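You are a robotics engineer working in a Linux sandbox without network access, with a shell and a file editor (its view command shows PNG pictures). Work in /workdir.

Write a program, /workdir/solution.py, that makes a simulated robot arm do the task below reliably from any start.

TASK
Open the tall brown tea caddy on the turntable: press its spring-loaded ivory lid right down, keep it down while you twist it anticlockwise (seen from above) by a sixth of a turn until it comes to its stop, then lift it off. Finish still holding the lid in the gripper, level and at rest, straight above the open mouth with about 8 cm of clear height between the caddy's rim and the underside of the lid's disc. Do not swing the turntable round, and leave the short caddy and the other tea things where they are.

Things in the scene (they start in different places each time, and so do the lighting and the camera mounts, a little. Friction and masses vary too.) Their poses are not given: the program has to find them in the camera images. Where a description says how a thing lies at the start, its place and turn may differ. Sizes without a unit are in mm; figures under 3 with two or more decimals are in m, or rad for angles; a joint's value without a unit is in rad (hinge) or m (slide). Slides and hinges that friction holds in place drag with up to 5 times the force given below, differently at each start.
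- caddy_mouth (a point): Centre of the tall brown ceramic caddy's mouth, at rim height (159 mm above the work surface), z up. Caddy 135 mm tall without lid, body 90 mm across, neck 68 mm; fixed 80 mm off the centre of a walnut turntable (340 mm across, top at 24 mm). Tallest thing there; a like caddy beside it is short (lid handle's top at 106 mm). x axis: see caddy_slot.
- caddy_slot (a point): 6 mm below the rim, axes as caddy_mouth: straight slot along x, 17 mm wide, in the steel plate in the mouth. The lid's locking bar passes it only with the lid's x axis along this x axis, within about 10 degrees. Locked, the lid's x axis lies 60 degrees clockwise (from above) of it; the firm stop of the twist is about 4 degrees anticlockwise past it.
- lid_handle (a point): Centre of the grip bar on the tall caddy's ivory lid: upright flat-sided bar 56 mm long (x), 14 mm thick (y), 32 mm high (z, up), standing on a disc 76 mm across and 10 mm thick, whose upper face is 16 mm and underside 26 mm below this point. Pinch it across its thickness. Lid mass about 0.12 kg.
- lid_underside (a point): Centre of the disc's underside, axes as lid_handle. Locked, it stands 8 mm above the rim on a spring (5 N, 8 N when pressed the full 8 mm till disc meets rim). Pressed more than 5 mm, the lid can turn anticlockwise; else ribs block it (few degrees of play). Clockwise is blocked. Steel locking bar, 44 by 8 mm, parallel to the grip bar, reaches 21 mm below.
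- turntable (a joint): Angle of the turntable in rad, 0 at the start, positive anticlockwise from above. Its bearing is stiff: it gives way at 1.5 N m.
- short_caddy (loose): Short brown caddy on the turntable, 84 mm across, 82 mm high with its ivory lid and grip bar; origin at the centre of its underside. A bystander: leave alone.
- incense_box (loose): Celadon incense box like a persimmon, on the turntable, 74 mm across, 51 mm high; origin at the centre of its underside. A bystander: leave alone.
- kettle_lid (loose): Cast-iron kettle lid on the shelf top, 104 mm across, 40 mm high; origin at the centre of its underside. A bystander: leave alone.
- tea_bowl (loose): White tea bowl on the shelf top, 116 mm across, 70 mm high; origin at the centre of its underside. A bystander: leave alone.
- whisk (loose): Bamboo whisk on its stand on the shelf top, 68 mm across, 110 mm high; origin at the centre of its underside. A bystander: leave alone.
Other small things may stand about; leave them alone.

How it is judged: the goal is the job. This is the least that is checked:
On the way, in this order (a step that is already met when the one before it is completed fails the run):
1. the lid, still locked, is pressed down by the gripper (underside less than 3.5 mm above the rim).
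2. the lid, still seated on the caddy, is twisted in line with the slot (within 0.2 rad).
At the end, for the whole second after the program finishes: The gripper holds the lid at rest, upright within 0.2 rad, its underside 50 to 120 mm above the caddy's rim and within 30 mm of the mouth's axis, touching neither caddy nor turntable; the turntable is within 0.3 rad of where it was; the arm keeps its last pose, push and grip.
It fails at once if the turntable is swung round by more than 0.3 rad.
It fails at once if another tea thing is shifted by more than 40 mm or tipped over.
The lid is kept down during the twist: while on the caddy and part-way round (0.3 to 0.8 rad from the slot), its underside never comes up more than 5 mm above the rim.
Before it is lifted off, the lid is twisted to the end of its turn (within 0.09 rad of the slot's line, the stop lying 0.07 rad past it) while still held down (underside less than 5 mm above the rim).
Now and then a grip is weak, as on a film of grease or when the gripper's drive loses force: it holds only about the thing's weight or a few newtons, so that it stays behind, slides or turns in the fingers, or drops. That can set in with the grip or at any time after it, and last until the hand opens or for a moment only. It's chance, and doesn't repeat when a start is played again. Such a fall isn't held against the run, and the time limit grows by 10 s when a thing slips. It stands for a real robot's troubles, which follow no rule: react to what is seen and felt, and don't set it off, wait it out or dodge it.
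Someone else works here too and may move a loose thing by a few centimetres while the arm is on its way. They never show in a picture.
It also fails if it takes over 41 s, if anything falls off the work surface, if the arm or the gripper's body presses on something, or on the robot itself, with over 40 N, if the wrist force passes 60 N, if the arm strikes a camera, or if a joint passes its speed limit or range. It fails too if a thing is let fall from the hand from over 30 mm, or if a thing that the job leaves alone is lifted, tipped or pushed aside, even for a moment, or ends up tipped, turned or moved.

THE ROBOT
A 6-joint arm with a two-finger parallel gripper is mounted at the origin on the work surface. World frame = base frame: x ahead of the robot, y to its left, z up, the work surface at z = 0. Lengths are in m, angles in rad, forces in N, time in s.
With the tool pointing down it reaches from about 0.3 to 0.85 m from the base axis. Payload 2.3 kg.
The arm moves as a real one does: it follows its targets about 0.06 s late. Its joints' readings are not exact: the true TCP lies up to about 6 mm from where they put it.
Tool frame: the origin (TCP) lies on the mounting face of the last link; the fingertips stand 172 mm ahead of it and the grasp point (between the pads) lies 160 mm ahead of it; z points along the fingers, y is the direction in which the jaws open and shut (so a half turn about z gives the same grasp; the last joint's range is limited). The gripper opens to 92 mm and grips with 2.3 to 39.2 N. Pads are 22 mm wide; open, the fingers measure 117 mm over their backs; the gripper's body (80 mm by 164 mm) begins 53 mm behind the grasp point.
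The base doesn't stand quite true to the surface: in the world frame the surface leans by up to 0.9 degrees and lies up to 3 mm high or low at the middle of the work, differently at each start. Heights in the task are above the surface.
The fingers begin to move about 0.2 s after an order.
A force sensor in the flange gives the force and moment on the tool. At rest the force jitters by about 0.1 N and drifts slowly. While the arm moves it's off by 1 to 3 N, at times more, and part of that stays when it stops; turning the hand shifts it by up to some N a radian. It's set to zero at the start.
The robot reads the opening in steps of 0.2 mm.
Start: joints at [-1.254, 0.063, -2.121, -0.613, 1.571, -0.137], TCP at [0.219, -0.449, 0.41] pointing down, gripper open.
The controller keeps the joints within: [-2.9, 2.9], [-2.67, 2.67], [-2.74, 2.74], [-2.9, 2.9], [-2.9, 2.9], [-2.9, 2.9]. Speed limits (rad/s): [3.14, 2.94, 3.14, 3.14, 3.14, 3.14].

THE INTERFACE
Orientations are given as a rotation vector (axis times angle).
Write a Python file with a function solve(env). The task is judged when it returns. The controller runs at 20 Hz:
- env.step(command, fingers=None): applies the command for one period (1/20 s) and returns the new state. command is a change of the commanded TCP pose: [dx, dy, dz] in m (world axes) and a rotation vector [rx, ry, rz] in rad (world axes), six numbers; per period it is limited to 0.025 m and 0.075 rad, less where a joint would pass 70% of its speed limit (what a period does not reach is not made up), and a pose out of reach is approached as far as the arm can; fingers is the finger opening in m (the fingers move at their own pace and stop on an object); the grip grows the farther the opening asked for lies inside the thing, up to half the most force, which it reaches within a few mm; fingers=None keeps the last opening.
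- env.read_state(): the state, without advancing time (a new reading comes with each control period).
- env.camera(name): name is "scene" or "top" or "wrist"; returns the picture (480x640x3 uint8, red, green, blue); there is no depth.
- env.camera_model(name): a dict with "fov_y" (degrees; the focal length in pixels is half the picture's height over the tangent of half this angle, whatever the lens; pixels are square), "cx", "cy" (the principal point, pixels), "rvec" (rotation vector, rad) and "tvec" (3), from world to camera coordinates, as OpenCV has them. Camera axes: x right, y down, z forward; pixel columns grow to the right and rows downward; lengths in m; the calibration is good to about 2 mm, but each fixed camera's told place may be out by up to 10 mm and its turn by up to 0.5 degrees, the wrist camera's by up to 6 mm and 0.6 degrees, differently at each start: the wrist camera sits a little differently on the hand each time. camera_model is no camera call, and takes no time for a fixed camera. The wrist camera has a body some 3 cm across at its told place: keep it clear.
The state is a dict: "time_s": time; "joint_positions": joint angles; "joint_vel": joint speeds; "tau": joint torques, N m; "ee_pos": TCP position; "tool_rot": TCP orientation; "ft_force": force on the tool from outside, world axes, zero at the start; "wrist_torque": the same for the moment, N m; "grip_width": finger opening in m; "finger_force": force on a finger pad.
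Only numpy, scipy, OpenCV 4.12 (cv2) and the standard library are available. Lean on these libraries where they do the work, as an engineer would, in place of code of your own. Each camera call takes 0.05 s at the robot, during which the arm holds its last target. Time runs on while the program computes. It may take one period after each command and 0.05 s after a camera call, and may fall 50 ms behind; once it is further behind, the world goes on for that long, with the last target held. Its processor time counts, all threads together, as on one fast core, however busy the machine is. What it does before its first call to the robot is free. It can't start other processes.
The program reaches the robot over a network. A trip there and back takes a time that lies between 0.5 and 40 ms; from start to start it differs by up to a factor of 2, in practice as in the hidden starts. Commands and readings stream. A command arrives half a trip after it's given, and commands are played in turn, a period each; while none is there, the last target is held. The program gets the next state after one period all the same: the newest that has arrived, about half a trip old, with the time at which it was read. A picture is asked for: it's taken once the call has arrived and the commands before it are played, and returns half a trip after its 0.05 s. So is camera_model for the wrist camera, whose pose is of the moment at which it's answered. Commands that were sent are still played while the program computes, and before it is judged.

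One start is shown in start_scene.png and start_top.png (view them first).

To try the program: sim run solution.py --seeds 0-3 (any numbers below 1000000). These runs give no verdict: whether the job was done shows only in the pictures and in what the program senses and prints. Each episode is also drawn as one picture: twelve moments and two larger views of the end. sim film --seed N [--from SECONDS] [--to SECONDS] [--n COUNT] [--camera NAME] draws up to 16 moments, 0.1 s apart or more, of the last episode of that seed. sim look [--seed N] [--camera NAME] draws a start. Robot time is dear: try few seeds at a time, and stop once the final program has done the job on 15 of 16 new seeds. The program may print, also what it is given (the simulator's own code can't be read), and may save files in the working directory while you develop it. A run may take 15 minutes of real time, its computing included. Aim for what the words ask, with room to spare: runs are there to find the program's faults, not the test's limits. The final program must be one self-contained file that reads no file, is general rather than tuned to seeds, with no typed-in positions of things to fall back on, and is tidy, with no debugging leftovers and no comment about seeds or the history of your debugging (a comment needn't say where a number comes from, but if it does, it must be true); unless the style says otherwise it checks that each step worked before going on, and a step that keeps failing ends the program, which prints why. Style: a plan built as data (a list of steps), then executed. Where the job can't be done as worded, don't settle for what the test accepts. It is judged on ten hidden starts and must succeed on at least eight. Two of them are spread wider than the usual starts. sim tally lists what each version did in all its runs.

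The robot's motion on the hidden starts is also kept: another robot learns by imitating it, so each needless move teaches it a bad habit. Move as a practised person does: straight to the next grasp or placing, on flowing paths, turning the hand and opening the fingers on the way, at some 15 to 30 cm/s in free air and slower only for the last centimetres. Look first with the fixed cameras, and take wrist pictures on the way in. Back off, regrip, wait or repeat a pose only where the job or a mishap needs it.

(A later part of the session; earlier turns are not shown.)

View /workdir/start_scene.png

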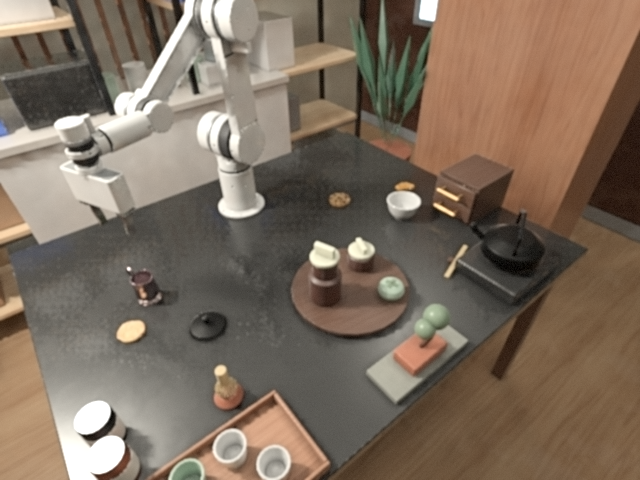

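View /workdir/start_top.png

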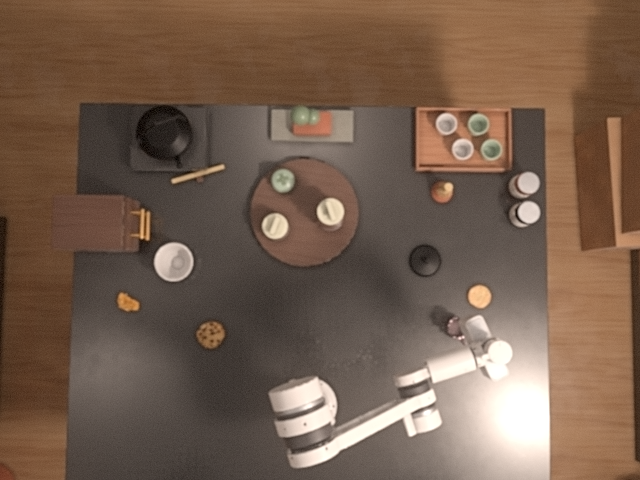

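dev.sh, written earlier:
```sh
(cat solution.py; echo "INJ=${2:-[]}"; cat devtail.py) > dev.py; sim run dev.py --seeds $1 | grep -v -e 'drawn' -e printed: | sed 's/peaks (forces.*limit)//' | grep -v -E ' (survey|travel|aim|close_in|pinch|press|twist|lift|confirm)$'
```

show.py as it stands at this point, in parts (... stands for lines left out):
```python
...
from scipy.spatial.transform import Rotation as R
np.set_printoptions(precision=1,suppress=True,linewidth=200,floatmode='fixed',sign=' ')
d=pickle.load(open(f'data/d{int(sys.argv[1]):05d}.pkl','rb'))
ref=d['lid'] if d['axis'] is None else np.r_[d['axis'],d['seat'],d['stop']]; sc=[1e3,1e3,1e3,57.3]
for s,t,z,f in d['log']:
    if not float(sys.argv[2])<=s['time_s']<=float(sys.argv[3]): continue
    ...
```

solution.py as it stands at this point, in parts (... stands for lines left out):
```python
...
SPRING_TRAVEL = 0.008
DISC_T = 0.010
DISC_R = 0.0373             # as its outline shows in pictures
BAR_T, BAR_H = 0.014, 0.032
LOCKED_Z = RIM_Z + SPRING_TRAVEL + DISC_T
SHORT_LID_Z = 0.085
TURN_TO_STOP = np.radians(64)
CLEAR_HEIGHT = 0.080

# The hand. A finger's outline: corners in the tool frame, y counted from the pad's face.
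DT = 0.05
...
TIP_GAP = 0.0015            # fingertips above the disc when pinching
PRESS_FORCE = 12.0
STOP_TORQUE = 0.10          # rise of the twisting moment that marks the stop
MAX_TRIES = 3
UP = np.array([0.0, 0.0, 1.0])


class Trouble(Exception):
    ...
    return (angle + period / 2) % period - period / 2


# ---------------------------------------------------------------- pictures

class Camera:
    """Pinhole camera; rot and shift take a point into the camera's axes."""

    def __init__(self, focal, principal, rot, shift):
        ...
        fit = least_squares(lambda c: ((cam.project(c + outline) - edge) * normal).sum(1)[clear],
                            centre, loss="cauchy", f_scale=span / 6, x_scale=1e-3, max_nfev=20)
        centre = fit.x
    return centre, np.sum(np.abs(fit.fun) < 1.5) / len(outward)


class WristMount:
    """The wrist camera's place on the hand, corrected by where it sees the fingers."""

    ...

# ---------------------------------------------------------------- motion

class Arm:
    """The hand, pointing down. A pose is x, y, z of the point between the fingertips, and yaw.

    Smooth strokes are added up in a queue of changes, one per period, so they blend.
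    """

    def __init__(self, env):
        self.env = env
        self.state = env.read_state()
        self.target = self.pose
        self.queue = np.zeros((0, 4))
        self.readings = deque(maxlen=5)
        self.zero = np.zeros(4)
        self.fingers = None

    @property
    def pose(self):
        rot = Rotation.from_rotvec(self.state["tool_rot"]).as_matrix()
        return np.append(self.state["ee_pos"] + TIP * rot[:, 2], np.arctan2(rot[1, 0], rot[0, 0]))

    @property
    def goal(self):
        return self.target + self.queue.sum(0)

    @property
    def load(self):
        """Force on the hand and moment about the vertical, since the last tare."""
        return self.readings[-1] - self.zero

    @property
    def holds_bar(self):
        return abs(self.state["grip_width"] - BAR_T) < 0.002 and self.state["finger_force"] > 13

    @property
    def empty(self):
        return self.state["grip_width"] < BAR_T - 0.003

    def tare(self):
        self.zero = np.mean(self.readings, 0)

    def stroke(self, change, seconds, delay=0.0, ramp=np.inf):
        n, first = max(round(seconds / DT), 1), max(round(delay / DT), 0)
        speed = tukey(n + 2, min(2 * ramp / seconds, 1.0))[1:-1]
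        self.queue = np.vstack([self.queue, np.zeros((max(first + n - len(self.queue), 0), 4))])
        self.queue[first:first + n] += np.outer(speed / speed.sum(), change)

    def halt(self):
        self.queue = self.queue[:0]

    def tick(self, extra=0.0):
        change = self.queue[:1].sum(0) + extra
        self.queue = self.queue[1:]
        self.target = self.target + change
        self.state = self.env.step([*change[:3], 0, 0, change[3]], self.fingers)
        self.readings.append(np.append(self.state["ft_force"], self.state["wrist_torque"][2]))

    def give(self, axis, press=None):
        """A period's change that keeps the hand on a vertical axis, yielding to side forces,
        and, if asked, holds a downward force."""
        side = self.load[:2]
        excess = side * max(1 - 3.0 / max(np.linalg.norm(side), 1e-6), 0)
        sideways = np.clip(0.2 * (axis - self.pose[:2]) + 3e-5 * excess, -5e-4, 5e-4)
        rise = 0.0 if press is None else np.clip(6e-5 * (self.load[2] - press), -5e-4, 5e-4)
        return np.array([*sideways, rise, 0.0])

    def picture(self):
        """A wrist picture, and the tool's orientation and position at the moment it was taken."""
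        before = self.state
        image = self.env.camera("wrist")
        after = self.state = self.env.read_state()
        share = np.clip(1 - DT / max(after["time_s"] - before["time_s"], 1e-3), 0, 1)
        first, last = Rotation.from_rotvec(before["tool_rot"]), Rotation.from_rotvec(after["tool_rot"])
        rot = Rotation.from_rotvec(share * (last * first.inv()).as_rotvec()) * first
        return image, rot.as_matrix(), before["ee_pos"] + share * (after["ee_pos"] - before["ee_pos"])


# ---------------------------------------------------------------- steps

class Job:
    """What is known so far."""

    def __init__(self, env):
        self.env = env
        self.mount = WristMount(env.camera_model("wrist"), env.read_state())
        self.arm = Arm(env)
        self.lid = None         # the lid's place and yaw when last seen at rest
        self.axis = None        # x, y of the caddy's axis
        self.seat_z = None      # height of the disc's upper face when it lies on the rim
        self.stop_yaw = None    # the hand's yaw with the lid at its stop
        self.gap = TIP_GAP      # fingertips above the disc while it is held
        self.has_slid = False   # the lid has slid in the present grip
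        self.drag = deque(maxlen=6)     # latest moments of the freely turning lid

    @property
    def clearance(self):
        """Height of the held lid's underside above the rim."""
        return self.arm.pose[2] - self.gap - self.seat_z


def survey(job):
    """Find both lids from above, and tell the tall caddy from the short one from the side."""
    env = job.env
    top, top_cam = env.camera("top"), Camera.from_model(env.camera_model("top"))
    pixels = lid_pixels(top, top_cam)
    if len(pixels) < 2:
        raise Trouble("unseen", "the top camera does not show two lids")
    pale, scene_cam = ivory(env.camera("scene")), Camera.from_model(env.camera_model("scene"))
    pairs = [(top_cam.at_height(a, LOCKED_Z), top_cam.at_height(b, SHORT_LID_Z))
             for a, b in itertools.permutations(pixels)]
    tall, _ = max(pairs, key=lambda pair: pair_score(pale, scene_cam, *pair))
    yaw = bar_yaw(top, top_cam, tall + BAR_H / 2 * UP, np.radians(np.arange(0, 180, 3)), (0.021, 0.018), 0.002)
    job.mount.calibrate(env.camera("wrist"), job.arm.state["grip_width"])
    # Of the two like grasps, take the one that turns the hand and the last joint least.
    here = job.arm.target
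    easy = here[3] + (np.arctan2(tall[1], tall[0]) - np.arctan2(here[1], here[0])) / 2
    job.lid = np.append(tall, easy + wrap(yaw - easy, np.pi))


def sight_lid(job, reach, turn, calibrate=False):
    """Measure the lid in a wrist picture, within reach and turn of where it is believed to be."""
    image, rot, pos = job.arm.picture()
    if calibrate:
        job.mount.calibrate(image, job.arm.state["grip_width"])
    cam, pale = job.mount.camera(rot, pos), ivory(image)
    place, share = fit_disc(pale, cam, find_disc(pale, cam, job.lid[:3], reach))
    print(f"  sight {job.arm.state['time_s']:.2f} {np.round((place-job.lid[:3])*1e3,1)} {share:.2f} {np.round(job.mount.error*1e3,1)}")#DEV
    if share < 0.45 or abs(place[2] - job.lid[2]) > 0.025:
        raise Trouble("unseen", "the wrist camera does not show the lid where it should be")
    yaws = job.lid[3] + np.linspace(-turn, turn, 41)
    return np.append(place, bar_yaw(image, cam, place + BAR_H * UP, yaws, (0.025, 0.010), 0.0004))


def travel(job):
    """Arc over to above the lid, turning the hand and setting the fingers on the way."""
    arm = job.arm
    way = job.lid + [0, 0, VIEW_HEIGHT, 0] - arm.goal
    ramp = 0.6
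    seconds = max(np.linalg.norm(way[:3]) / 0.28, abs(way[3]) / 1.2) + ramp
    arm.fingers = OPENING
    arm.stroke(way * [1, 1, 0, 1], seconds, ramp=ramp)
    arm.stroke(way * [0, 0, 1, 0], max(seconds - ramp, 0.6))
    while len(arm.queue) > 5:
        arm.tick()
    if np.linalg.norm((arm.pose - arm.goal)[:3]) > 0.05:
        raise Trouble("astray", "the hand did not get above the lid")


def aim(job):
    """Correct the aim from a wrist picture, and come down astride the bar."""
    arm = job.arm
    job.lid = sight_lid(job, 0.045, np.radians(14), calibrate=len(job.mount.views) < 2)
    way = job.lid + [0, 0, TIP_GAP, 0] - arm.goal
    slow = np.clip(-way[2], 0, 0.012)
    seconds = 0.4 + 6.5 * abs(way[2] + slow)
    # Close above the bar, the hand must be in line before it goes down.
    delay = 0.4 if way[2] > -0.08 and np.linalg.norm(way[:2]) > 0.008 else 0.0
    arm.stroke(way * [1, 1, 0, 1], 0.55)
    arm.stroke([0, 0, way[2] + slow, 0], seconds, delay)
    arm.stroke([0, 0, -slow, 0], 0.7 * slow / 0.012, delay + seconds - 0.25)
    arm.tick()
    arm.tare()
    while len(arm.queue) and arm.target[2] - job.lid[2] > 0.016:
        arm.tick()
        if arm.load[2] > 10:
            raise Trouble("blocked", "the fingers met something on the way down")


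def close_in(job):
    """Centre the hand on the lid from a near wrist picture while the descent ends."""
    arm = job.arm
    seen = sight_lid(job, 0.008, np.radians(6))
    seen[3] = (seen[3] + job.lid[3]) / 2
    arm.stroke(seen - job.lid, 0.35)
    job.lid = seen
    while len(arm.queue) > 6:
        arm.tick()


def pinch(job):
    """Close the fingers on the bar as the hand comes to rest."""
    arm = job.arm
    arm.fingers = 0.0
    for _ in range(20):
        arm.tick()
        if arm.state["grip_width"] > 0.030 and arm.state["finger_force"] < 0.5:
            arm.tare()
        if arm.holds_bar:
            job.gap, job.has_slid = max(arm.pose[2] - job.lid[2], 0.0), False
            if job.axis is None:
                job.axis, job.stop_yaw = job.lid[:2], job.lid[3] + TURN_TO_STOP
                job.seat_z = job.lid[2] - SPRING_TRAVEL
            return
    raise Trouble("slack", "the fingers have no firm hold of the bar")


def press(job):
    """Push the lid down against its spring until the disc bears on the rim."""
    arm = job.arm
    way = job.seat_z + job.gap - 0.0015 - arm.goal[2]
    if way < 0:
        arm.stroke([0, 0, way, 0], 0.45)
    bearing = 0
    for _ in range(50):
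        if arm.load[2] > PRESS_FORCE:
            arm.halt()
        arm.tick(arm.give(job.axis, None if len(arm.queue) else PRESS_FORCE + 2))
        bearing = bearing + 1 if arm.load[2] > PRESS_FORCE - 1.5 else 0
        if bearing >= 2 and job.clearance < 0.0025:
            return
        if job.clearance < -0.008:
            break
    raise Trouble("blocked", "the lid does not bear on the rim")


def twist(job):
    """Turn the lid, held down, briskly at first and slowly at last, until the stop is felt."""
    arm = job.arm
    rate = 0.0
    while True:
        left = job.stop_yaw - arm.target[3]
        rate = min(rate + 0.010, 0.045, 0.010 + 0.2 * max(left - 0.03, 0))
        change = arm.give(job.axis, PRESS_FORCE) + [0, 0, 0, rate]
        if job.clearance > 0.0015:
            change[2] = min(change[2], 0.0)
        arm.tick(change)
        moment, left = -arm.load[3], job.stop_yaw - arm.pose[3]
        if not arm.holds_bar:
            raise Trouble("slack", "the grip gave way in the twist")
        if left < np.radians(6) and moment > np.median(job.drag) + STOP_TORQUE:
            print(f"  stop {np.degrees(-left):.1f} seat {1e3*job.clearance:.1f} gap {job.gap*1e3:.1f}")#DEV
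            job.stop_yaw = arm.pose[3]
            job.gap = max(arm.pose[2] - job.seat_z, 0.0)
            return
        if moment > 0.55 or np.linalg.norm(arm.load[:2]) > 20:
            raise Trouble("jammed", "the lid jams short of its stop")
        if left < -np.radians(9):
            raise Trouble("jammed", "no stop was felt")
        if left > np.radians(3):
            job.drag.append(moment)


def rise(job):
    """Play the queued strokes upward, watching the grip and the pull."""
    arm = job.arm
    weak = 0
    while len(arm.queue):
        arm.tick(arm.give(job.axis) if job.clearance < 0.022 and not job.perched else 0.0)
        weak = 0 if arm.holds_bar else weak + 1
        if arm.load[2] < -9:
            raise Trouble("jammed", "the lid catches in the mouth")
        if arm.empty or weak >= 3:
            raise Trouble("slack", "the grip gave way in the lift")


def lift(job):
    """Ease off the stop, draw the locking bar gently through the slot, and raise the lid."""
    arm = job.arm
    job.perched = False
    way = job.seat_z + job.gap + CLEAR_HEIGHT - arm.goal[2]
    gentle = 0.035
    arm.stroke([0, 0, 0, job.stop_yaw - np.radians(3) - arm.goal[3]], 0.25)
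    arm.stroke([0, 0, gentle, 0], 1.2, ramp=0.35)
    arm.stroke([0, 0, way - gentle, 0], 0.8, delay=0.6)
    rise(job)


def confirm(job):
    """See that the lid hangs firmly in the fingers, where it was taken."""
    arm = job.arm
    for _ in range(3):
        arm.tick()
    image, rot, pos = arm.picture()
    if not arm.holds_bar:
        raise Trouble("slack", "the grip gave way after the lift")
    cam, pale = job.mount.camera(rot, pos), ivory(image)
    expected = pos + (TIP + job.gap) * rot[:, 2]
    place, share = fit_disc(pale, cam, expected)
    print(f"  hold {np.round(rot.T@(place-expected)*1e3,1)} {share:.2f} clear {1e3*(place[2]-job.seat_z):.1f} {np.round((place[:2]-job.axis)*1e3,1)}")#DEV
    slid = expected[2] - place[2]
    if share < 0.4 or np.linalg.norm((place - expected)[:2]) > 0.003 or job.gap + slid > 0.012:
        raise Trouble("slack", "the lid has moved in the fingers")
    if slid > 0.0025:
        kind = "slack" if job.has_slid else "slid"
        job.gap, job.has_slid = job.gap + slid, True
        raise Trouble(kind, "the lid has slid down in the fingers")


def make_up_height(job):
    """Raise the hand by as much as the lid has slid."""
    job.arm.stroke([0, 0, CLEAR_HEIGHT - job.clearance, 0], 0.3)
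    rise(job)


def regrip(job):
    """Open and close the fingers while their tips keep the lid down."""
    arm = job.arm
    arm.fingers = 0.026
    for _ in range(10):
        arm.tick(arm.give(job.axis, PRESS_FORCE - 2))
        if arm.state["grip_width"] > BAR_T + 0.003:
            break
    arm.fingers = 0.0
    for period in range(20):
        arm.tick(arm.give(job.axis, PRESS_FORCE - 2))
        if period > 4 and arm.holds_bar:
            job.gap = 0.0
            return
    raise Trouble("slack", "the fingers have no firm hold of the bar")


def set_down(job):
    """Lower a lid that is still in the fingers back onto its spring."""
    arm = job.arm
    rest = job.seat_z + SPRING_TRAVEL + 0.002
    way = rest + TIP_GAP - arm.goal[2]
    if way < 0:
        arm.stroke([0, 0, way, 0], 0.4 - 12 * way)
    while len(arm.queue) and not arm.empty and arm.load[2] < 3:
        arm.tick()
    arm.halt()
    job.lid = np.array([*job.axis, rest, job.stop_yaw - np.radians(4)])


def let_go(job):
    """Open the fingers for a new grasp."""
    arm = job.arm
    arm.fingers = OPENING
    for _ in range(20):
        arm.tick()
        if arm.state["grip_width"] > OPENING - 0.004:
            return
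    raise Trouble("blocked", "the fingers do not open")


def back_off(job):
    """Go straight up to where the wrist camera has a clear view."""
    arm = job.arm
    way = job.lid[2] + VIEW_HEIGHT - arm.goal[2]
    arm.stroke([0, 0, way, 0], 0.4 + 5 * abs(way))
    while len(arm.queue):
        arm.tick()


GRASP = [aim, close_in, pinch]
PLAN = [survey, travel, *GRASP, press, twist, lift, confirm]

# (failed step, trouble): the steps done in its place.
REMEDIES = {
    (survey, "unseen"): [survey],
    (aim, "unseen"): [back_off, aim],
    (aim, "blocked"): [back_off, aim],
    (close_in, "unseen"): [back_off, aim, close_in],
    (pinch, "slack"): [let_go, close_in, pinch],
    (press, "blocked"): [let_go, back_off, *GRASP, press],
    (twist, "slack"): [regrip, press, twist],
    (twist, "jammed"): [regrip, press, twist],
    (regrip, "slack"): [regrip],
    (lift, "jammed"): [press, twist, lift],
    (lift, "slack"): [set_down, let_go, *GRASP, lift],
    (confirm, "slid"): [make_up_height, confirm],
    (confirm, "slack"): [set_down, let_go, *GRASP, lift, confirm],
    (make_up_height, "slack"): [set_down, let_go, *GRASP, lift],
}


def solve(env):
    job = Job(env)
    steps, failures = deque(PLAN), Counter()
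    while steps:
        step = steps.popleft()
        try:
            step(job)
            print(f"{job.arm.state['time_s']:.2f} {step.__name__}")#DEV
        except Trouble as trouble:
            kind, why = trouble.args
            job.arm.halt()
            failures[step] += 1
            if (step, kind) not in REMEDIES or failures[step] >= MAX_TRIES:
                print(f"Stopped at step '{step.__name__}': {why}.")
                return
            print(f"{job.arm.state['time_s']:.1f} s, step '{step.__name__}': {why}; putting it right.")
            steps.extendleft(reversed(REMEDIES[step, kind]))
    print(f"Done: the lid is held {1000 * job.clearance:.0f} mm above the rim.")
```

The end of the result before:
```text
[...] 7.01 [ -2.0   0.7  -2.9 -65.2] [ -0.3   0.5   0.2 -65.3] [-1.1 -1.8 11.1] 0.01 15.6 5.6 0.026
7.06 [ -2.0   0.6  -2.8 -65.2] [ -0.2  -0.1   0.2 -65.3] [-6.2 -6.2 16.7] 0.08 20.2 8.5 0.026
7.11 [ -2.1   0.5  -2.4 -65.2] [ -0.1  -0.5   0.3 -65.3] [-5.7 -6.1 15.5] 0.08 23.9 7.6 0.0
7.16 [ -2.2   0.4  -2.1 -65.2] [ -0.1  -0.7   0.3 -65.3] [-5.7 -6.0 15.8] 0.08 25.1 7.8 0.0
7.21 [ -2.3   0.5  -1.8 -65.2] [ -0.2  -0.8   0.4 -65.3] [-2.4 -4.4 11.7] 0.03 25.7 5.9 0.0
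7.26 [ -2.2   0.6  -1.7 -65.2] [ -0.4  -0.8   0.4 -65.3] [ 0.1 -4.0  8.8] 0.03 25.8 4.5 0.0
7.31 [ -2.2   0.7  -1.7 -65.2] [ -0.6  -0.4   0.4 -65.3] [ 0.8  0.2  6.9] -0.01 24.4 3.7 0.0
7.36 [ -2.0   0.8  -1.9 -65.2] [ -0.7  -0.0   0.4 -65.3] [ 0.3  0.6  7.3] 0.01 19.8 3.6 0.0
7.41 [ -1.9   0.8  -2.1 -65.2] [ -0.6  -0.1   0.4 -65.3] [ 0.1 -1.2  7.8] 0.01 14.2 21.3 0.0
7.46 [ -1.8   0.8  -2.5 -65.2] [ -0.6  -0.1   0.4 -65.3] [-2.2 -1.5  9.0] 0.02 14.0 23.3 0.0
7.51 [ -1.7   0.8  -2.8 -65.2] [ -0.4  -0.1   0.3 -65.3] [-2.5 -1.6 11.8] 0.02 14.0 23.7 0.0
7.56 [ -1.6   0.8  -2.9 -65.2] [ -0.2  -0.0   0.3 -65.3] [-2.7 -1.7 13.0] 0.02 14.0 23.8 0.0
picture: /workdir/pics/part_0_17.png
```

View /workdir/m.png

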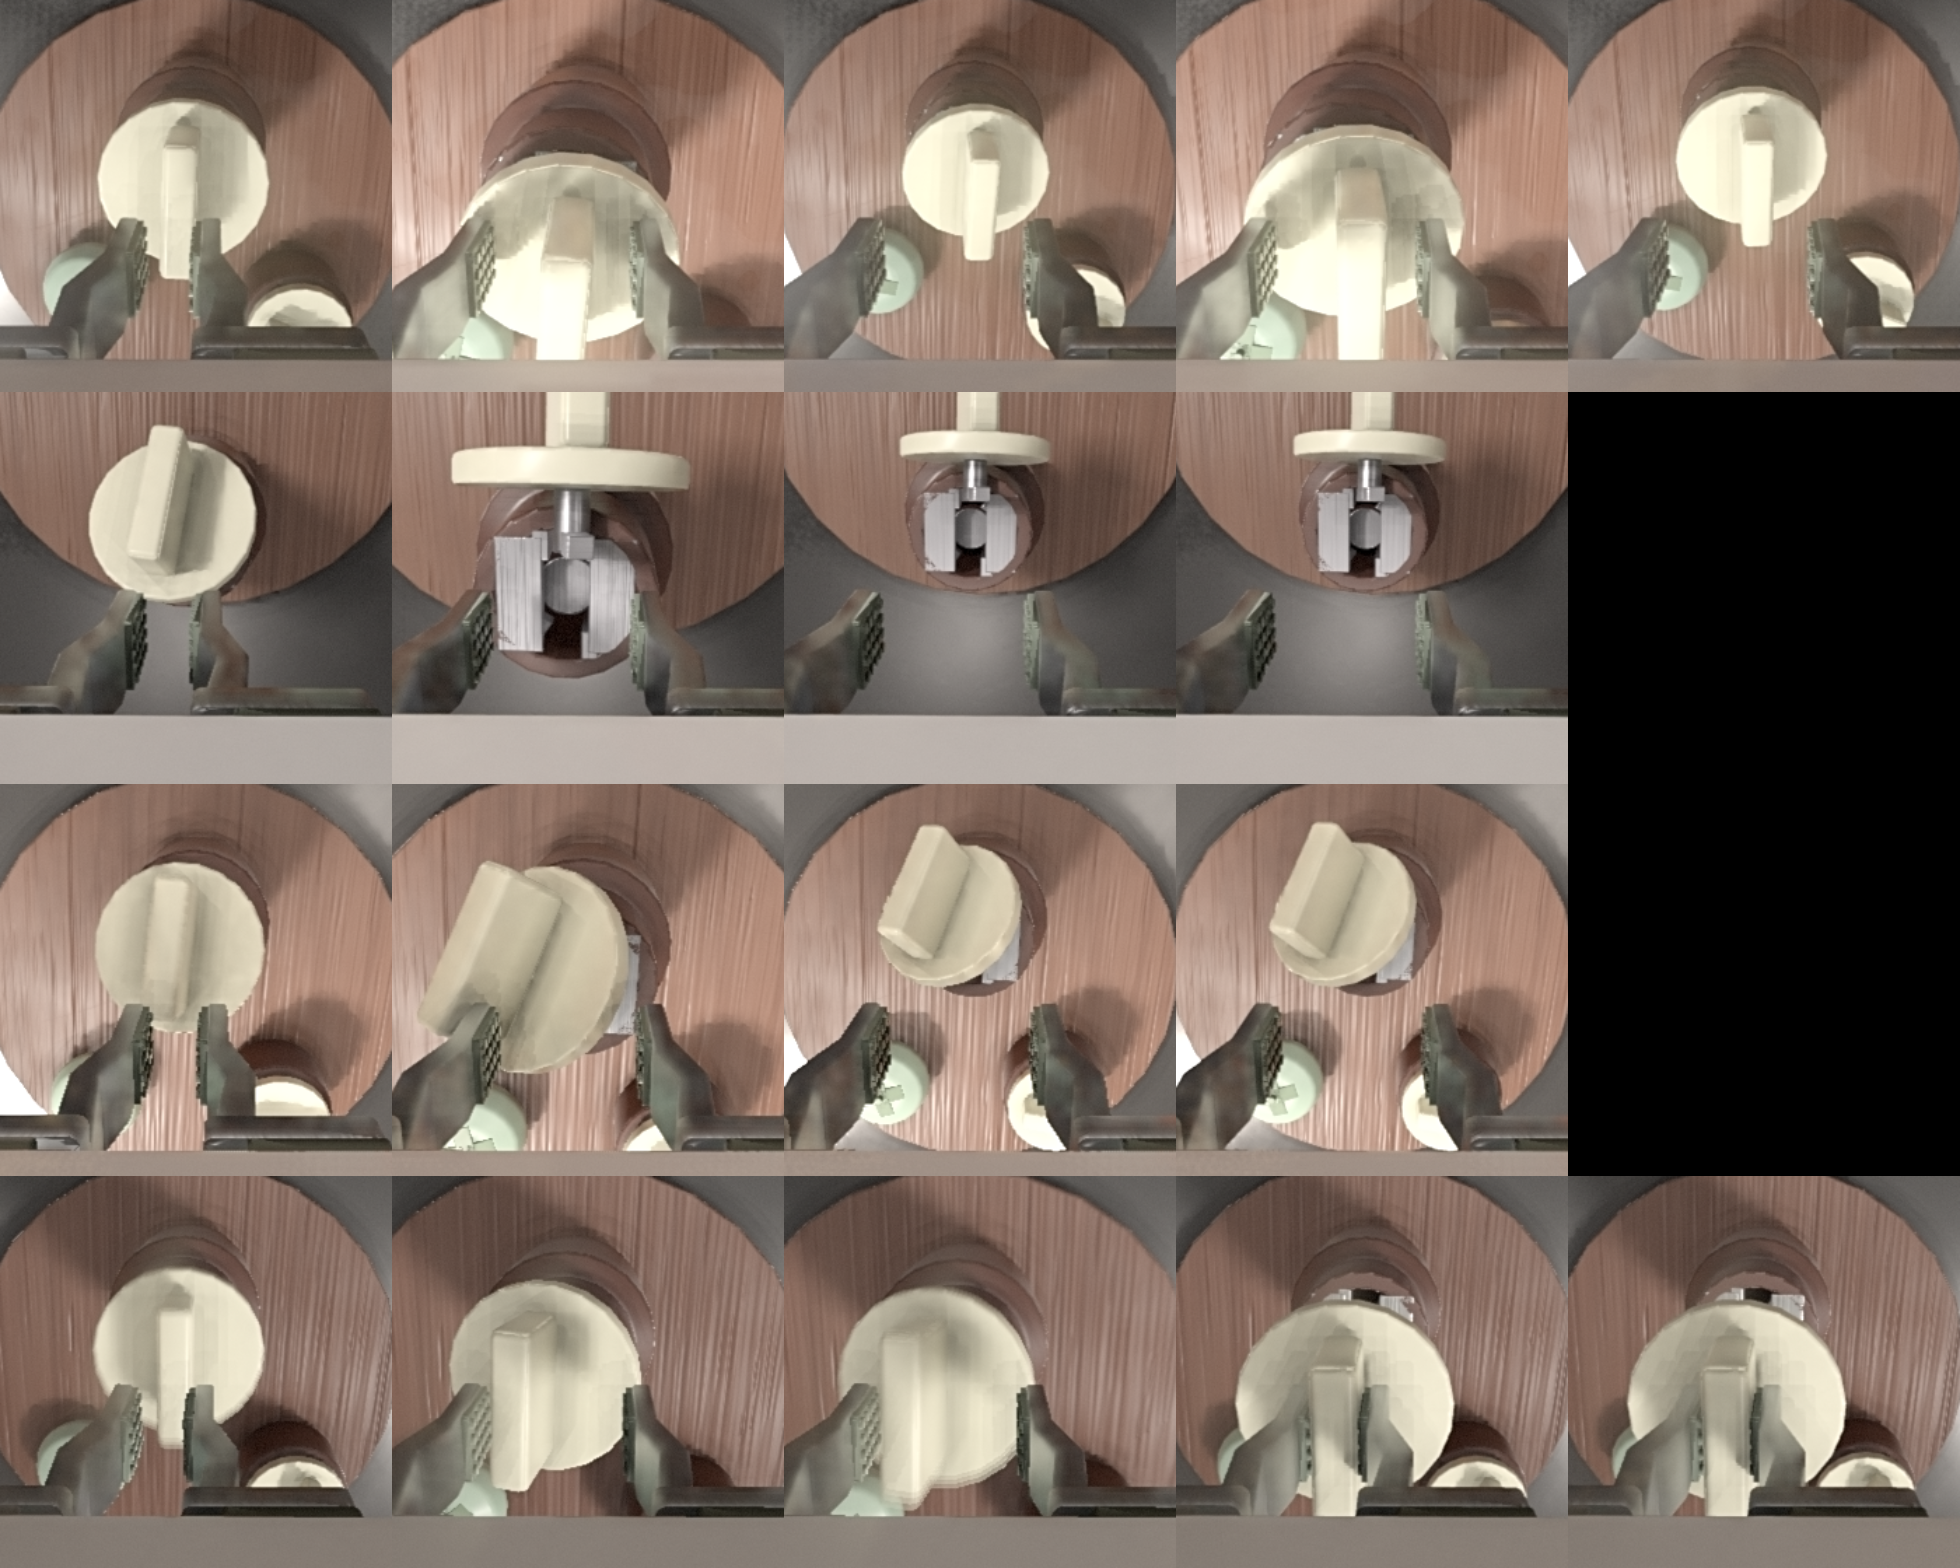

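```bash
cd /workdir; python3 - <<'E'
s=open('solution.py').read()
s=s.replace('''MAX_TRIES = 3
UP = np.array([0.0, 0.0, 1.0])
''','''MAX_LEAN = np.radians(52)   # of a fallen lid that the hand still goes for
MAX_TRIES = 4

# A pose, of hand or lid, is x, y, z, yaw, and a lean (a rotation vector's x and y).
UP = np.array([0.0, 0.0, 1.0])
RAISE, TURN = np.eye(6)[2:4]
''')
s=s.replace('''CLEAR_HEIGHT = 0.080
''','''LOCK_DEPTH = 0.029          # of the locking bar below the disc's upper face
CLEAR_HEIGHT = 0.080
''')
s=s.replace("BAR_T, BAR_H = 0.014, 0.032","BAR_L, BAR_T, BAR_H = 0.056, 0.014, 0.032")
s=s.replace('''

# ---------------------------------------------------------------- pictures
''','''

def lean(pose):
    return Rotation.from_rotvec([pose[4], pose[5], 0.0])


def attitude(pose):
    return lean(pose) * Rotation.from_rotvec(pose[3] * UP)


def upward(pose):
    """The change of pose that moves one metre along the pose's own upright."""
    return np.append(lean(pose).apply(UP), np.zeros(3))


# ---------------------------------------------------------------- pictures
''')
s=s.replace("np.abs(fit.fun) < 1.5","np.abs(fit.fun) < 2")
s=s.replace('''class WristMount:''','''def lid_outline(image, cam, near):
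    """Points on the outline of the ivory patch that covers most of the picture round a place."""
    r, g, b = cv2.split(cv2.GaussianBlur(image, (0, 0), 1.0).astype(np.float32))
    mask = ((2 * g - r - b > 0.04 * g) & (r > g - 4) & (g > 100)).astype(np.uint8)
    mask = cv2.morphologyEx(mask, cv2.MORPH_OPEN, np.ones((5, 5)))
    _, labels = cv2.connectedComponents(mask)
    zone = cv2.fillConvexPoly(np.zeros_like(mask), cam.project(near + circle(DISC_R)).astype(np.int32), 1)
    cover = np.bincount(labels[(zone & mask) > 0], minlength=1)
    if cover.max() < 0.1 * zone.sum():
        raise Trouble("lost", "the lid has fallen off the caddy")
    contours, _ = cv2.findContours(np.uint8(labels == cover.argmax()), cv2.RETR_EXTERNAL, cv2.CHAIN_APPROX_NONE)
    return contours[0][::4, 0].astype(float)


def fit_leaning_lid(views, near):
    """The pose of a lid, lying anyhow near a pose, from its outlines in (picture, camera) views.

    Returns the pose and the share of the outlines that it explains.
    """
    disc = np.vstack([circle(DISC_R, 24), circle(DISC_R, 24) - DISC_T * UP])
    bar = np.array(list(itertools.product((-BAR_L / 2, BAR_L / 2), (-BAR_T / 2, BAR_T / 2), (0, BAR_H))))
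    model, directions = np.vstack([disc, bar]), circle(1.0, 72)[:, :2].T
    extents = [(lid_outline(image, cam, near[:3]) @ directions, cam) for image, cam in views]

    def reaches(pose, cam):
        return cam.project(attitude(pose).apply(model) + pose[:3]) @ directions

    def misses(pose):
        """Distance in pixels of each outline point from the union of the two convex parts."""
        return np.concatenate([
            np.min([(seen - part.max(0)).max(1) for part in np.split(reaches(pose, cam), [len(disc)])], 0)
            for seen, cam in extents])

    def shape_mismatch(pose):
        """Difference of the convex hulls, leaving out size and place."""
        gaps = [seen.max(0) - reaches(pose, cam).max(0) for seen, cam in extents]
        return np.sum(np.abs(np.fft.rfft(gaps)[:, 2:]) ** 2)

    leans = np.vstack([np.zeros((1, 3)), circle(0.35, 8), circle(0.7, 12), circle(1.1, 12)])
    starts = [near + [*(LOCK_DEPTH * np.cross(tip, UP)), turn, *tip[:2]]
              for tip in leans for turn in np.radians(np.arange(-90, 90, 22.5))]
    fits = [least_squares(misses, start, loss="soft_l1", x_scale=[1e-3] * 3 + [0.03] * 3, max_nfev=25)
            for start in sorted(starts, key=shape_mismatch)[:4]]
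    best = min(fits, key=lambda fit: fit.cost)
    return best.x, np.mean(np.abs(best.fun) < 2.5)


class WristMount:''')
s=s[:s.index('class Arm:')]+'''class Arm:
    """The hand; its pose is that of the point between the fingertips, pointing down at no lean.

    Smooth strokes are added up in a queue of changes, one per period, so that they blend.
    """

    def __init__(self, env):
        self.env = env
        self.state = env.read_state()
        self.target = np.zeros(6)
        self.target = self.pose
        self.queue = np.zeros((0, 6))
        self.readings = deque(maxlen=5)
        self.zero = np.zeros(4)
        self.fingers = None

    @property
    def pose(self):
        rot = Rotation.from_rotvec(self.state["tool_rot"])
        x_axis, _, z_axis = rot.as_matrix().T
        tip, _ = Rotation.align_vectors([-z_axis], [UP])
        x, y, _ = tip.inv().apply(x_axis)
        yaw = self.target[3] + wrap(np.arctan2(y, x) - self.target[3])
        return np.array([*(self.state["ee_pos"] + TIP * z_axis), yaw, *tip.as_rotvec()[:2]])

    @property
    def goal(self):
        return self.target + self.queue.sum(0)

    @property
    def moving(self):
        return len(self.queue) > 0

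    @property
    def load(self):
        """Force on the hand and moment about the vertical, since the last tare."""
        return self.readings[-1] - self.zero

    @property
    def opening(self):
        return self.state["grip_width"]

    @property
    def holds_bar(self):
        return abs(self.opening - BAR_T) < 0.002 and self.state["finger_force"] > 13

    @property
    def empty(self):
        return self.opening < BAR_T - 0.003

    def tare(self):
        self.zero = np.mean(self.readings, 0)

    def stroke(self, change, seconds, delay=0.0, ramp=np.inf):
        n, first = max(round(seconds / DT), 1), round(delay / DT)
        speed = tukey(n + 2, min(2 * ramp / seconds, 1.0))[1:-1]
        self.queue = np.vstack([self.queue, np.zeros((max(first + n - len(self.queue), 0), 6))])
        self.queue[first:first + n] += np.outer(speed / speed.sum(), change)

    def halt(self):
        self.queue = self.queue[:0]

    def tick(self, extra=0.0):
        """Play one period of the queue, with an extra change if given."""
        old, new = self.target, self.target + self.queue[:1].sum(0) + extra
        self.target, self.queue = new, self.queue[1:]
        move = (new + TIP * upward(new) - old - TIP * upward(old))[:3]
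        turn = (attitude(new) * attitude(old).inv()).as_rotvec()
        self.state = self.env.step([*move, *turn], self.fingers)
        self.readings.append(np.append(self.state["ft_force"], self.state["wrist_torque"][2]))

    def finish(self):
        while self.moving:
            self.tick()

    def give(self, axis=None, press=None):
        """A period's change that yields to side forces and, if asked, keeps the hand on a
        vertical axis and holds a downward force."""
        change, side = np.zeros(6), self.load[:2]
        change[:2] = 3e-5 * side * max(1 - 3.0 / max(np.linalg.norm(side), 1e-6), 0)
        if axis is not None:
            change[:2] += 0.2 * (axis - self.pose[:2])
        if press is not None:
            change[2] = 6e-5 * (self.load[2] - press)
        return np.clip(change, -5e-4, 5e-4)

    def picture(self):
        """A wrist picture, and the tool's orientation and position at the moment it was taken."""
        before = self.state
        image = self.env.camera("wrist")
        after = self.state = self.env.read_state()
        share = np.clip(1 - DT / max(after["time_s"] - before["time_s"], 1e-3), 0, 1)
        first, last = Rotation.from_rotvec(before["tool_rot"]), Rotation.from_rotvec(after["tool_rot"])
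        rot = Rotation.from_rotvec(share * (last * first.inv()).as_rotvec()) * first
        return image, rot.as_matrix(), before["ee_pos"] + share * (after["ee_pos"] - before["ee_pos"])


class Job:
    """The robot, and what is known so far."""

    def __init__(self, env):
        self.env = env
        self.mount = WristMount(env.camera_model("wrist"), env.read_state())
        self.arm = Arm(env)
        self.lid = None         # the lid's pose when last seen at rest
        self.axis = None        # x, y of the caddy's axis
        self.seat_z = None      # height of the disc's upper face when it lies on the rim
        self.stop_yaw = None    # the lid's yaw at its stop
        self.gap = TIP_GAP      # fingertips above the disc while it is held
        self.has_slid = False   # the lid has slid in the present grip
        self.drag = deque([0.0], maxlen=6)      # latest moments of the freely turning lid

    @property
    def clearance(self):
        """Height of the held lid's underside above the rim."""
        return self.arm.pose[2] - self.gap - self.seat_z

    @property
    def exit_yaw(self):
        """The lid's yaw just off its stop, where the locking bar passes the slot."""
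        return self.stop_yaw - np.radians(3)

    def view(self):
        image, rot, pos = self.arm.picture()
        return image, self.mount.camera(rot, pos)

    def sight_lid(self, reach, turn):
        """The lid's pose in a wrist picture, within reach and turn of where it is believed to be."""
        image, rot, pos = self.arm.picture()
        if len(self.mount.views) < 2:
            self.mount.calibrate(image, self.arm.opening)
        # Seen from a frame that leans with the lid, the lid is level at the origin.
        back = lean(self.lid).inv().as_matrix()
        cam, pale = self.mount.camera(rot, pos).moved(back, -back @ self.lid[:3]), ivory(image)
        place, share = fit_disc(pale, cam, find_disc(pale, cam, np.zeros(3), reach))
        print(f"  sight {self.arm.state['time_s']:.2f} {np.round(place*1e3,1)} {share:.2f} {np.round(self.mount.error*1e3,1)}")#DEV
        if share < 0.4 or abs(place[2]) > 0.025:
            raise Trouble("unseen", "the wrist camera does not show the lid where it should be")
        yaws = self.lid[3] + np.linspace(-turn, turn, 41)
        yaw = bar_yaw(image, cam, place + BAR_H * UP, yaws, (0.025, 0.010), 0.0004)
        return np.array([*(self.lid[:3] + back.T @ place), yaw, *self.lid[4:]])

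    def sight_held_lid(self):
        """How far the lid has moved from its place in the fingers; None if it is not level there."""
        image, cam = self.view()
        expected = self.arm.pose[:3] - self.gap * UP
        pale = ivory(image)
        place, share = max((fit_disc(pale, cam, expected - slid * UP) for slid in (0.0, 0.015)),
                           key=lambda fit: fit[1])
        print(f"  hold {np.round((place-expected)*1e3,1)} {share:.2f} clear {1e3*(place[2]-self.seat_z):.1f} {np.round((place[:2]-self.axis)*1e3,1)}")#DEV
        return place - expected if share > 0.35 else None


# ---------------------------------------------------------------- steps

def survey(job):
    """Find both lids from above, and tell the tall caddy from the short one from the side."""
    env = job.env
    top, top_cam = env.camera("top"), Camera.from_model(env.camera_model("top"))
    pixels = lid_pixels(top, top_cam)
    if len(pixels) < 2:
        raise Trouble("unseen", "the top camera does not show two lids")
    pale, scene_cam = ivory(env.camera("scene")), Camera.from_model(env.camera_model("scene"))
    pairs = [(top_cam.at_height(a, LOCKED_Z), top_cam.at_height(b, SHORT_LID_Z))
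             for a, b in itertools.permutations(pixels)]
    tall, _ = max(pairs, key=lambda pair: pair_score(pale, scene_cam, *pair))
    yaw = bar_yaw(top, top_cam, tall + BAR_H / 2 * UP, np.radians(np.arange(0, 180, 3)), (0.021, 0.018), 0.002)
    job.mount.calibrate(env.camera("wrist"), job.arm.opening)
    # Of the two like grasps, take the one that turns the hand and the last joint least.
    here = job.arm.target
    easy = here[3] + (np.arctan2(tall[1], tall[0]) - np.arctan2(here[1], here[0])) / 2
    job.lid = np.array([*tall, easy + wrap(yaw - easy, np.pi), 0.0, 0.0])


def travel(job):
    """Arc over to above the lid, turning the hand and setting the fingers on the way."""
    arm = job.arm
    way = job.lid + VIEW_HEIGHT * upward(job.lid) - arm.goal
    climb = max(way[2], 0.0) * RAISE
    ramp = 0.6
    cruise = max(np.linalg.norm(way[:3]) / 0.28, abs(way[3]) / 1.2 + np.linalg.norm(way[4:]) / 0.7)
    arm.fingers = OPENING
    arm.stroke(way - climb, cruise + ramp, ramp=ramp)
    arm.stroke(climb, max(cruise, ramp))
    while len(arm.queue) > 5:
        arm.tick()
    if np.linalg.norm((arm.pose - arm.goal)[:3]) > 0.05:
        raise Trouble("blocked", "the hand did not get above the lid")


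def aim(job):
    """Correct the aim from a wrist picture, and come down astride the bar."""
    arm = job.arm
    job.lid = job.sight_lid(0.045, np.radians(14))
    up = upward(job.lid)
    way = job.lid + TIP_GAP * up - arm.goal
    height, slow = -way @ up, 0.012
    arm.stroke(way + height * up, 0.55)
    arm.stroke((slow - height) * up, 0.95)
    arm.stroke(-slow * up, 0.7, delay=0.7)
    arm.tare()
    while arm.moving and (arm.target - job.lid) @ up > 0.016:
        arm.tick()
        if arm.load[:3] @ up[:3] > 10:
            raise Trouble("blocked", "the fingers met something on the way down")


def close_in(job):
    """Centre the hand on the lid from a near wrist picture while the descent ends."""
    arm = job.arm
    seen = job.sight_lid(0.008, np.radians(6))
    seen[3] = (seen[3] + job.lid[3]) / 2
    arm.stroke(seen - job.lid, 0.35)
    job.lid = seen
    while len(arm.queue) > 6:
        arm.tick()


def pinch(job):
    """Close the fingers on the bar as the hand comes to rest."""
    arm = job.arm
    arm.fingers = 0.0
    for _ in range(16):
        arm.tick()
        if arm.opening > 0.030 and arm.state["finger_force"] < 0.5:
            arm.tare()
        if arm.holds_bar:
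            job.gap, job.has_slid = max((arm.pose - job.lid) @ upward(job.lid), 0.0), False
            return
    raise Trouble("slack", "the fingers have no firm hold of the bar")


def note_caddy(job):
    """The locked lid shows where the caddy's axis, rim and stop are."""
    job.axis = job.lid[:2]
    job.seat_z = job.lid[2] - SPRING_TRAVEL
    job.stop_yaw = job.lid[3] + TURN_TO_STOP


def press(job):
    """Push the lid down against its spring until the disc bears on the rim."""
    arm = job.arm
    way = job.seat_z + job.gap - 0.0015 - arm.goal[2]
    if way < 0:
        arm.stroke(way * RAISE, 0.45)
    bearing = 0
    for _ in range(40):
        if arm.load[2] > PRESS_FORCE:
            arm.halt()
        arm.tick(arm.give(job.axis, None if arm.moving else PRESS_FORCE + 2))
        bearing = bearing + 1 if arm.load[2] > PRESS_FORCE - 1.5 else 0
        if bearing >= 2 and job.clearance < 0.0025:
            return
        if job.clearance < -0.008:
            break
    raise Trouble("blocked", "the lid does not bear on the rim")


def twist(job):
    """Turn the lid, held down, briskly at first and slowly at last, until the stop is felt."""
    arm = job.arm
    rate = 0.0
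    while True:
        rate = min(rate + 0.010, 0.045, 0.010 + 0.2 * max(job.stop_yaw - arm.target[3] - 0.03, 0))
        change = arm.give(job.axis, PRESS_FORCE) + rate * TURN
        if job.clearance > 0.0015:
            change[2] = min(change[2], 0.0)
        arm.tick(change)
        moment, left = -arm.load[3], job.stop_yaw - arm.pose[3]
        if not arm.holds_bar:
            raise Trouble("slack", "the grip gave way in the twist")
        if left < np.radians(6) and moment > np.median(job.drag) + STOP_TORQUE:
            print(f"  stop {np.degrees(-left):.1f} seat {1e3*job.clearance:.1f} gap {job.gap*1e3:.1f}")#DEV
            job.stop_yaw = arm.pose[3]
            job.gap = max(arm.pose[2] - job.seat_z, 0.0)
            return
        if moment > 0.55 or np.linalg.norm(arm.load[:2]) > 20:
            raise Trouble("jammed", "the lid jams short of its stop")
        if left < -np.radians(9):
            raise Trouble("jammed", "no stop was felt")
        if left > np.radians(3):
            job.drag.append(moment)


def draw_up(job, axis=None):
    """Play the queued strokes, yielding sideways in the mouth and watching grip and pull."""
    arm = job.arm
    weak = 0
    while arm.moving:
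        arm.tick(arm.give(axis) if job.clearance < 0.022 else 0.0)
        weak = 0 if arm.holds_bar else weak + 1
        if arm.load[2] < -9:
            raise Trouble("jammed", "the lid catches in the mouth")
        if arm.empty or weak >= 3:
            raise Trouble("slack", "the grip gave way in the lift")


def lift(job):
    """Ease off the stop, draw the locking bar gently through the slot, and raise the lid."""
    arm = job.arm
    way, gentle = job.seat_z + job.gap + CLEAR_HEIGHT - arm.goal[2], 0.035
    arm.stroke((job.exit_yaw - arm.goal[3]) * TURN, 0.25)
    arm.stroke(gentle * RAISE, 1.2, ramp=0.35)
    arm.stroke((way - gentle) * RAISE, 0.8, delay=0.6)
    draw_up(job, job.axis)


def confirm(job):
    """See that the lid hangs level and firmly in the fingers, where it was taken."""
    arm = job.arm
    for _ in range(3):
        arm.tick()
    moved = job.sight_held_lid()
    if moved is None or not arm.holds_bar or np.linalg.norm(moved[:2]) > 0.004 or job.gap - moved[2] > 0.012:
        raise Trouble("slack", "the lid is not firmly in the fingers")
    if -moved[2] > 0.003:
        kind = "slack" if job.has_slid else "slid"
        job.gap, job.has_slid = job.gap - moved[2], True
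        raise Trouble(kind, "the lid has slid down in the fingers")


# ---------------------------------------------------------------- steps after a mishap

def make_up_height(job):
    """Raise the hand by as much as the lid has slid."""
    job.arm.stroke((CLEAR_HEIGHT - job.clearance) * RAISE, 0.3)
    draw_up(job)


def reseat(job):
    """Lower a lid that is still between the fingers back onto its spring."""
    arm = job.arm
    rest = job.seat_z + SPRING_TRAVEL + 0.003
    if arm.empty or arm.pose[2] > rest + BAR_H - 0.010 and job.sight_held_lid() is None:
        raise Trouble("dropped", "the lid has slipped out of the fingers")
    way = np.array([*job.axis, min(rest, arm.goal[2]), job.exit_yaw, 0.0, 0.0]) - arm.goal
    arm.stroke(way, 0.3 + max(np.linalg.norm(way[:3]) / 0.07, np.linalg.norm(way[3:]) / 0.8), ramp=0.3)
    while arm.moving and arm.load[2] < 3:
        arm.tick()
        if arm.empty:
            raise Trouble("dropped", "the lid has slipped out of the fingers")
    arm.halt()


def regrip(job):
    """Open the fingers a little and close them again, while their tips keep the lid on the rim."""
    arm = job.arm
    job.gap, job.has_slid = 0.0, False
    arm.fingers = 0.026
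    if job.clearance > 0.004:
        arm.stroke(-job.clearance * RAISE, 0.3 + job.clearance / 0.03, delay=0.2, ramp=0.3)
    for _ in range(60):
        if arm.load[2] > PRESS_FORCE and arm.opening > BAR_T + 0.003:
            arm.halt()
        arm.tick(arm.give(job.axis, None if arm.moving else PRESS_FORCE - 2))
        if arm.opening > BAR_T + 0.003 and job.clearance < 0.002:
            break
    else:
        raise Trouble("dropped", "the lid does not go back onto the rim")
    arm.fingers = 0.0
    for period in range(16):
        arm.tick(arm.give(job.axis, None if arm.moving else PRESS_FORCE - 2))
        if period > 4 and arm.holds_bar and not arm.moving:
            return
    raise Trouble("dropped" if arm.empty else "slack", "the fingers have no firm hold of the bar")


def let_go(job):
    """Open the fingers for a new grasp."""
    arm = job.arm
    arm.fingers = OPENING
    for _ in range(20):
        arm.tick()
        if arm.opening > OPENING - 0.004:
            return
    raise Trouble("blocked", "the fingers do not open")


def back_off(job):
    """Withdraw along the fingers to where the wrist camera has a clear view."""
    arm = job.arm
    up = upward(arm.goal)
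    way = VIEW_HEIGHT - (arm.goal - job.lid) @ up
    arm.stroke(way * up, 0.4 + 5 * abs(way))
    arm.finish()


def find_fallen(job):
    """Look at a lid that has fallen onto the mouth from two sides, and work out how it lies."""
    arm = job.arm
    near = np.array([*job.axis, job.seat_z + SPRING_TRAVEL + 0.002, job.exit_yaw, 0.0, 0.0])
    ahead = np.array([np.cos(near[3]), np.sin(near[3]), 0.0, 0.0, 0.0, 0.0])
    arm.fingers = 0.080
    views = []
    for offset in (-0.015, -0.115):
        way = near + VIEW_HEIGHT * RAISE + offset * ahead - arm.goal
        arm.stroke(way[2] * RAISE, 0.7)
        arm.stroke(way - way[2] * RAISE, 0.8 + 1.6 * np.linalg.norm(way[3:]), delay=0.3 * (way[2] > 0.04))
        arm.finish()
        for _ in range(3):
            arm.tick()
        views.append(job.view())
    pose, share = fit_leaning_lid(views, near)
    pose[3] = near[3] + wrap(pose[3] - near[3], np.pi)
    print(f"  fallen {np.round((pose-near)*[1e3,1e3,1e3,57.3,57.3,57.3],1)} {share:.2f}")#DEV
    if share < 0.7:
        raise Trouble("unseen", "the fallen lid cannot be made out")
    if np.linalg.norm(pose[4:]) > MAX_LEAN:
        raise Trouble("lost", "the fallen lid lies on its side, out of the hand's reach")
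    job.lid = pose


def lift_fallen(job):
    """Right the lid about its locking bar while raising it, then bring it above the mouth."""
    arm = job.arm
    start, gentle = arm.goal, 0.030
    level = (start + (LOCK_DEPTH + job.gap) * (RAISE - upward(start))) * [1, 1, 1, 1, 0, 0]
    end = np.array([*job.axis, job.seat_z + job.gap + CLEAR_HEIGHT, start[3], 0.0, 0.0])
    seconds = 0.5 + 1.6 * np.linalg.norm(start[4:])
    arm.stroke(level - start, seconds)
    arm.stroke(gentle * RAISE, seconds + 0.9)
    arm.stroke(end - level - gentle * RAISE, 0.9, delay=seconds + 0.2)
    draw_up(job)


# ---------------------------------------------------------------- the plan

PLAN = [survey, travel, aim, close_in, note_caddy, pinch, press, twist, lift, confirm]

LIFT_AGAIN = [reseat, regrip, lift, confirm]
FETCH_FALLEN = [find_fallen, travel, aim, close_in, pinch, lift_fallen, confirm]

# (step, trouble): the steps done in place of the failed one. After a list that ends with
# confirm the job is done.
REMEDIES = {
    (survey, "unseen"): [survey],
    (aim, "unseen"): [back_off, aim],
    (aim, "blocked"): [back_off, aim],
    (close_in, "unseen"): [back_off, aim, close_in],
    (pinch, "slack"): [let_go, close_in, pinch],
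    (press, "blocked"): [regrip, press],
    (twist, "slack"): [regrip, press, twist],
    (twist, "jammed"): [regrip, press, twist],
    (lift, "jammed"): [press, twist, lift],
    (lift, "slack"): LIFT_AGAIN,
    (confirm, "slid"): [make_up_height, confirm],
    (confirm, "slack"): LIFT_AGAIN,
    (make_up_height, "slack"): LIFT_AGAIN,
    (reseat, "dropped"): FETCH_FALLEN,
    (regrip, "slack"): [regrip],
    (regrip, "dropped"): FETCH_FALLEN,
    (find_fallen, "unseen"): [find_fallen],
    (lift_fallen, "jammed"): LIFT_AGAIN,
    (lift_fallen, "slack"): LIFT_AGAIN,
}


def solve(env):
    job = Job(env)
    steps, failures = deque(PLAN), Counter()
    while steps:
        step = steps.popleft()
        try:
            step(job)
            print(f"{job.arm.state['time_s']:.2f} {step.__name__}")#DEV
        except Trouble as trouble:
            kind, why = trouble.args
            job.arm.halt()
            failures[step] += 1
            if (step, kind) not in REMEDIES or failures[step] >= MAX_TRIES:
                print(f"Stopped at step '{step.__name__}': {why}.")
                return
            print(f"{job.arm.state['time_s']:.1f} s, step '{step.__name__}': {why}.")
            remedy = REMEDIES[step, kind]
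            steps = deque(remedy if remedy[-1] is confirm else [*remedy, *steps])
    print(f"Done: the lid is held {1000 * job.clearance:.0f} mm above the rim.")
'''
open('solution.py','w').write(s)
E
sed -i "s/ref=d\['lid'\] if/ref=d['lid'][:4] if/" show.py; sed -i 's/survey|travel/survey|note_caddy|travel/' dev.sh
sh dev.sh 16-19 "[('z',0.06,7,0.0146)]"
```

```text
seed 16: ran (16.45 s, 0.17 s of it while the program computed)
  : {'wrist_N': 19.87, 'joint_speed': 0.29}
      sight 2.92 [ 8.4 13.9  6.1] 1.00 [-3.3 -1.  -3.3]
      sight 3.85 [-0.7  0.3 -1. ] 0.64 [-3.3 -1.  -3.3]
      stop 1.1 seat -0.0 gap 1.7
      INJECT ('z', 0.06, 7, 0.0146) 8.05
      hold [  0.7  -1.1 -61.9] 0.43 clear 18.3 [ 1.5 -1.3]
    8.5 s, step 'confirm': the lid is not firmly in the fingers.
      hold [  3.2  -3.7 -96.2] 0.33 clear -16.0 [ 4. -4.]
    8.6 s, step 'reseat': the lid has slipped out of the fingers.
      fallen [ 1.3  0.1 -2.6 -0.1 -0.5 -0.5] 1.00
    10.68 find_fallen
      sight 11.62 [-0.4  0.4  2.5] 0.94 [-3.3 -1.  -3.3]
      sight 12.51 [-0.4 -0.8 -1.1] 0.70 [-3.3 -1.  -3.3]
    14.91 lift_fallen
      hold [ 0.9 -1.   0.3] 0.55 clear 80.7 [ 0.8 -0.9]
    Done: the lid is held 80 mm above the rim.
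    id 40449 side 12.1 fz -3.7..20.6 tz 0.14
seed 17: ran (11.71 s, 0.06 s of it while the program computed)
  : {'wrist_N': 19.22, 'joint_speed': 0.29}
      sight 2.57 [ 16.  -10.9   5.8] 1.00 [ 3.7 -1.  -4. ]
      sight 3.50 [-0.8  0.  -0.9] 0.73 [ 3.7 -1.  -4. ]
      stop 1.4 seat -0.0 gap 1.8
      INJECT ('z', 0.06, 7, 0.0146) 7.8
      hold [0. 0. 0.] 0.00 clear 80.4 [0.9 0.1]
    8.3 s, step 'confirm': the lid is not firmly in the fingers.
      hold [0. 0. 0.] 0.00 clear 80.3 [0.9 0.1]
    8.3 s, step 'reseat': the lid has slipped out of the fingers.
    Stopped at step 'find_fallen': the lid has fallen off the caddy.
    id 90812 side 7.3 fz -2.7..19.0 tz 0.38
seed 18: ran (18.41 s, 0.17 s of it while the program computed)
  : {'wrist_N': 13.89, 'joint_speed': 0.29}
      sight 2.88 [ 0.3 -4.7  6.9] 0.94 [-3.3  1.  -4.7]
      sight 3.82 [-1.2 -1.1 -1.4] 0.73 [-3.3  1.  -4.7]
    5.5 s, step 'twist': the grip gave way in the twist.
    6.17 regrip
      stop 1.7 seat 0.7 gap 0.0
      INJECT ('z', 0.06, 7, 0.0146) 9.2167
      hold [  5.7   2.8 -15.7] 0.23 clear 64.8 [6.7 2.4]
    9.7 s, step 'confirm': the lid is not firmly in the fingers.
      hold [  5.5   3.3 -17.8] 0.24 clear 62.6 [6.5 2.9]
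    9.8 s, step 'reseat': the lid has slipped out of the fingers.
      fallen [ -5.4   8.1  -4.   -8.8 -17.4 -13.1] 0.90
    11.82 find_fallen
      sight 13.00 [ 0.4 -1.1  4.8] 0.94 [-3.3  1.  -4.7]
      sight 13.88 [-0.4 -0.6 -0.8] 0.74 [-3.3  1.  -4.7]
    16.88 lift_fallen
      hold [-0.5 -0.1 -0.4] 0.52 clear 80.3 [-0.2 -0.2]
    Done: the lid is held 81 mm above the rim.
    id 19956 side 7.0 fz -4.0..14.0 tz 0.22
seed 19: ran (12.9 s, 0.05 s of it while the program computed)
  : {'wrist_N': 13.0, 'joint_speed': 0.29}
      sight 3.34 [-2.8 -7.2 11.1] 0.86 [-1.3 -3.   0. ]
      sight 4.26 [-1.9 -0.4 -4.6] 0.72 [-1.3 -3.   0. ]
      stop 3.4 seat -1.8 gap 1.9
      INJECT ('z', 0.06, 7, 0.0146) 9.0083
      hold [ 7.2  1.4 10.1] 0.00 clear 90.9 [8.2 0.9]
    9.5 s, step 'confirm': the lid is not firmly in the fingers.
      hold [ 2.5 -7.1 -6.5] 0.00 clear 74.1 [ 3.5 -7.6]
    9.6 s, step 'reseat': the lid has slipped out of the fingers.
    Stopped at step 'find_fallen': the lid has fallen off the caddy.
    id 37166 side 4.2 fz -3.2..13.4 tz 0.40
4 run
```

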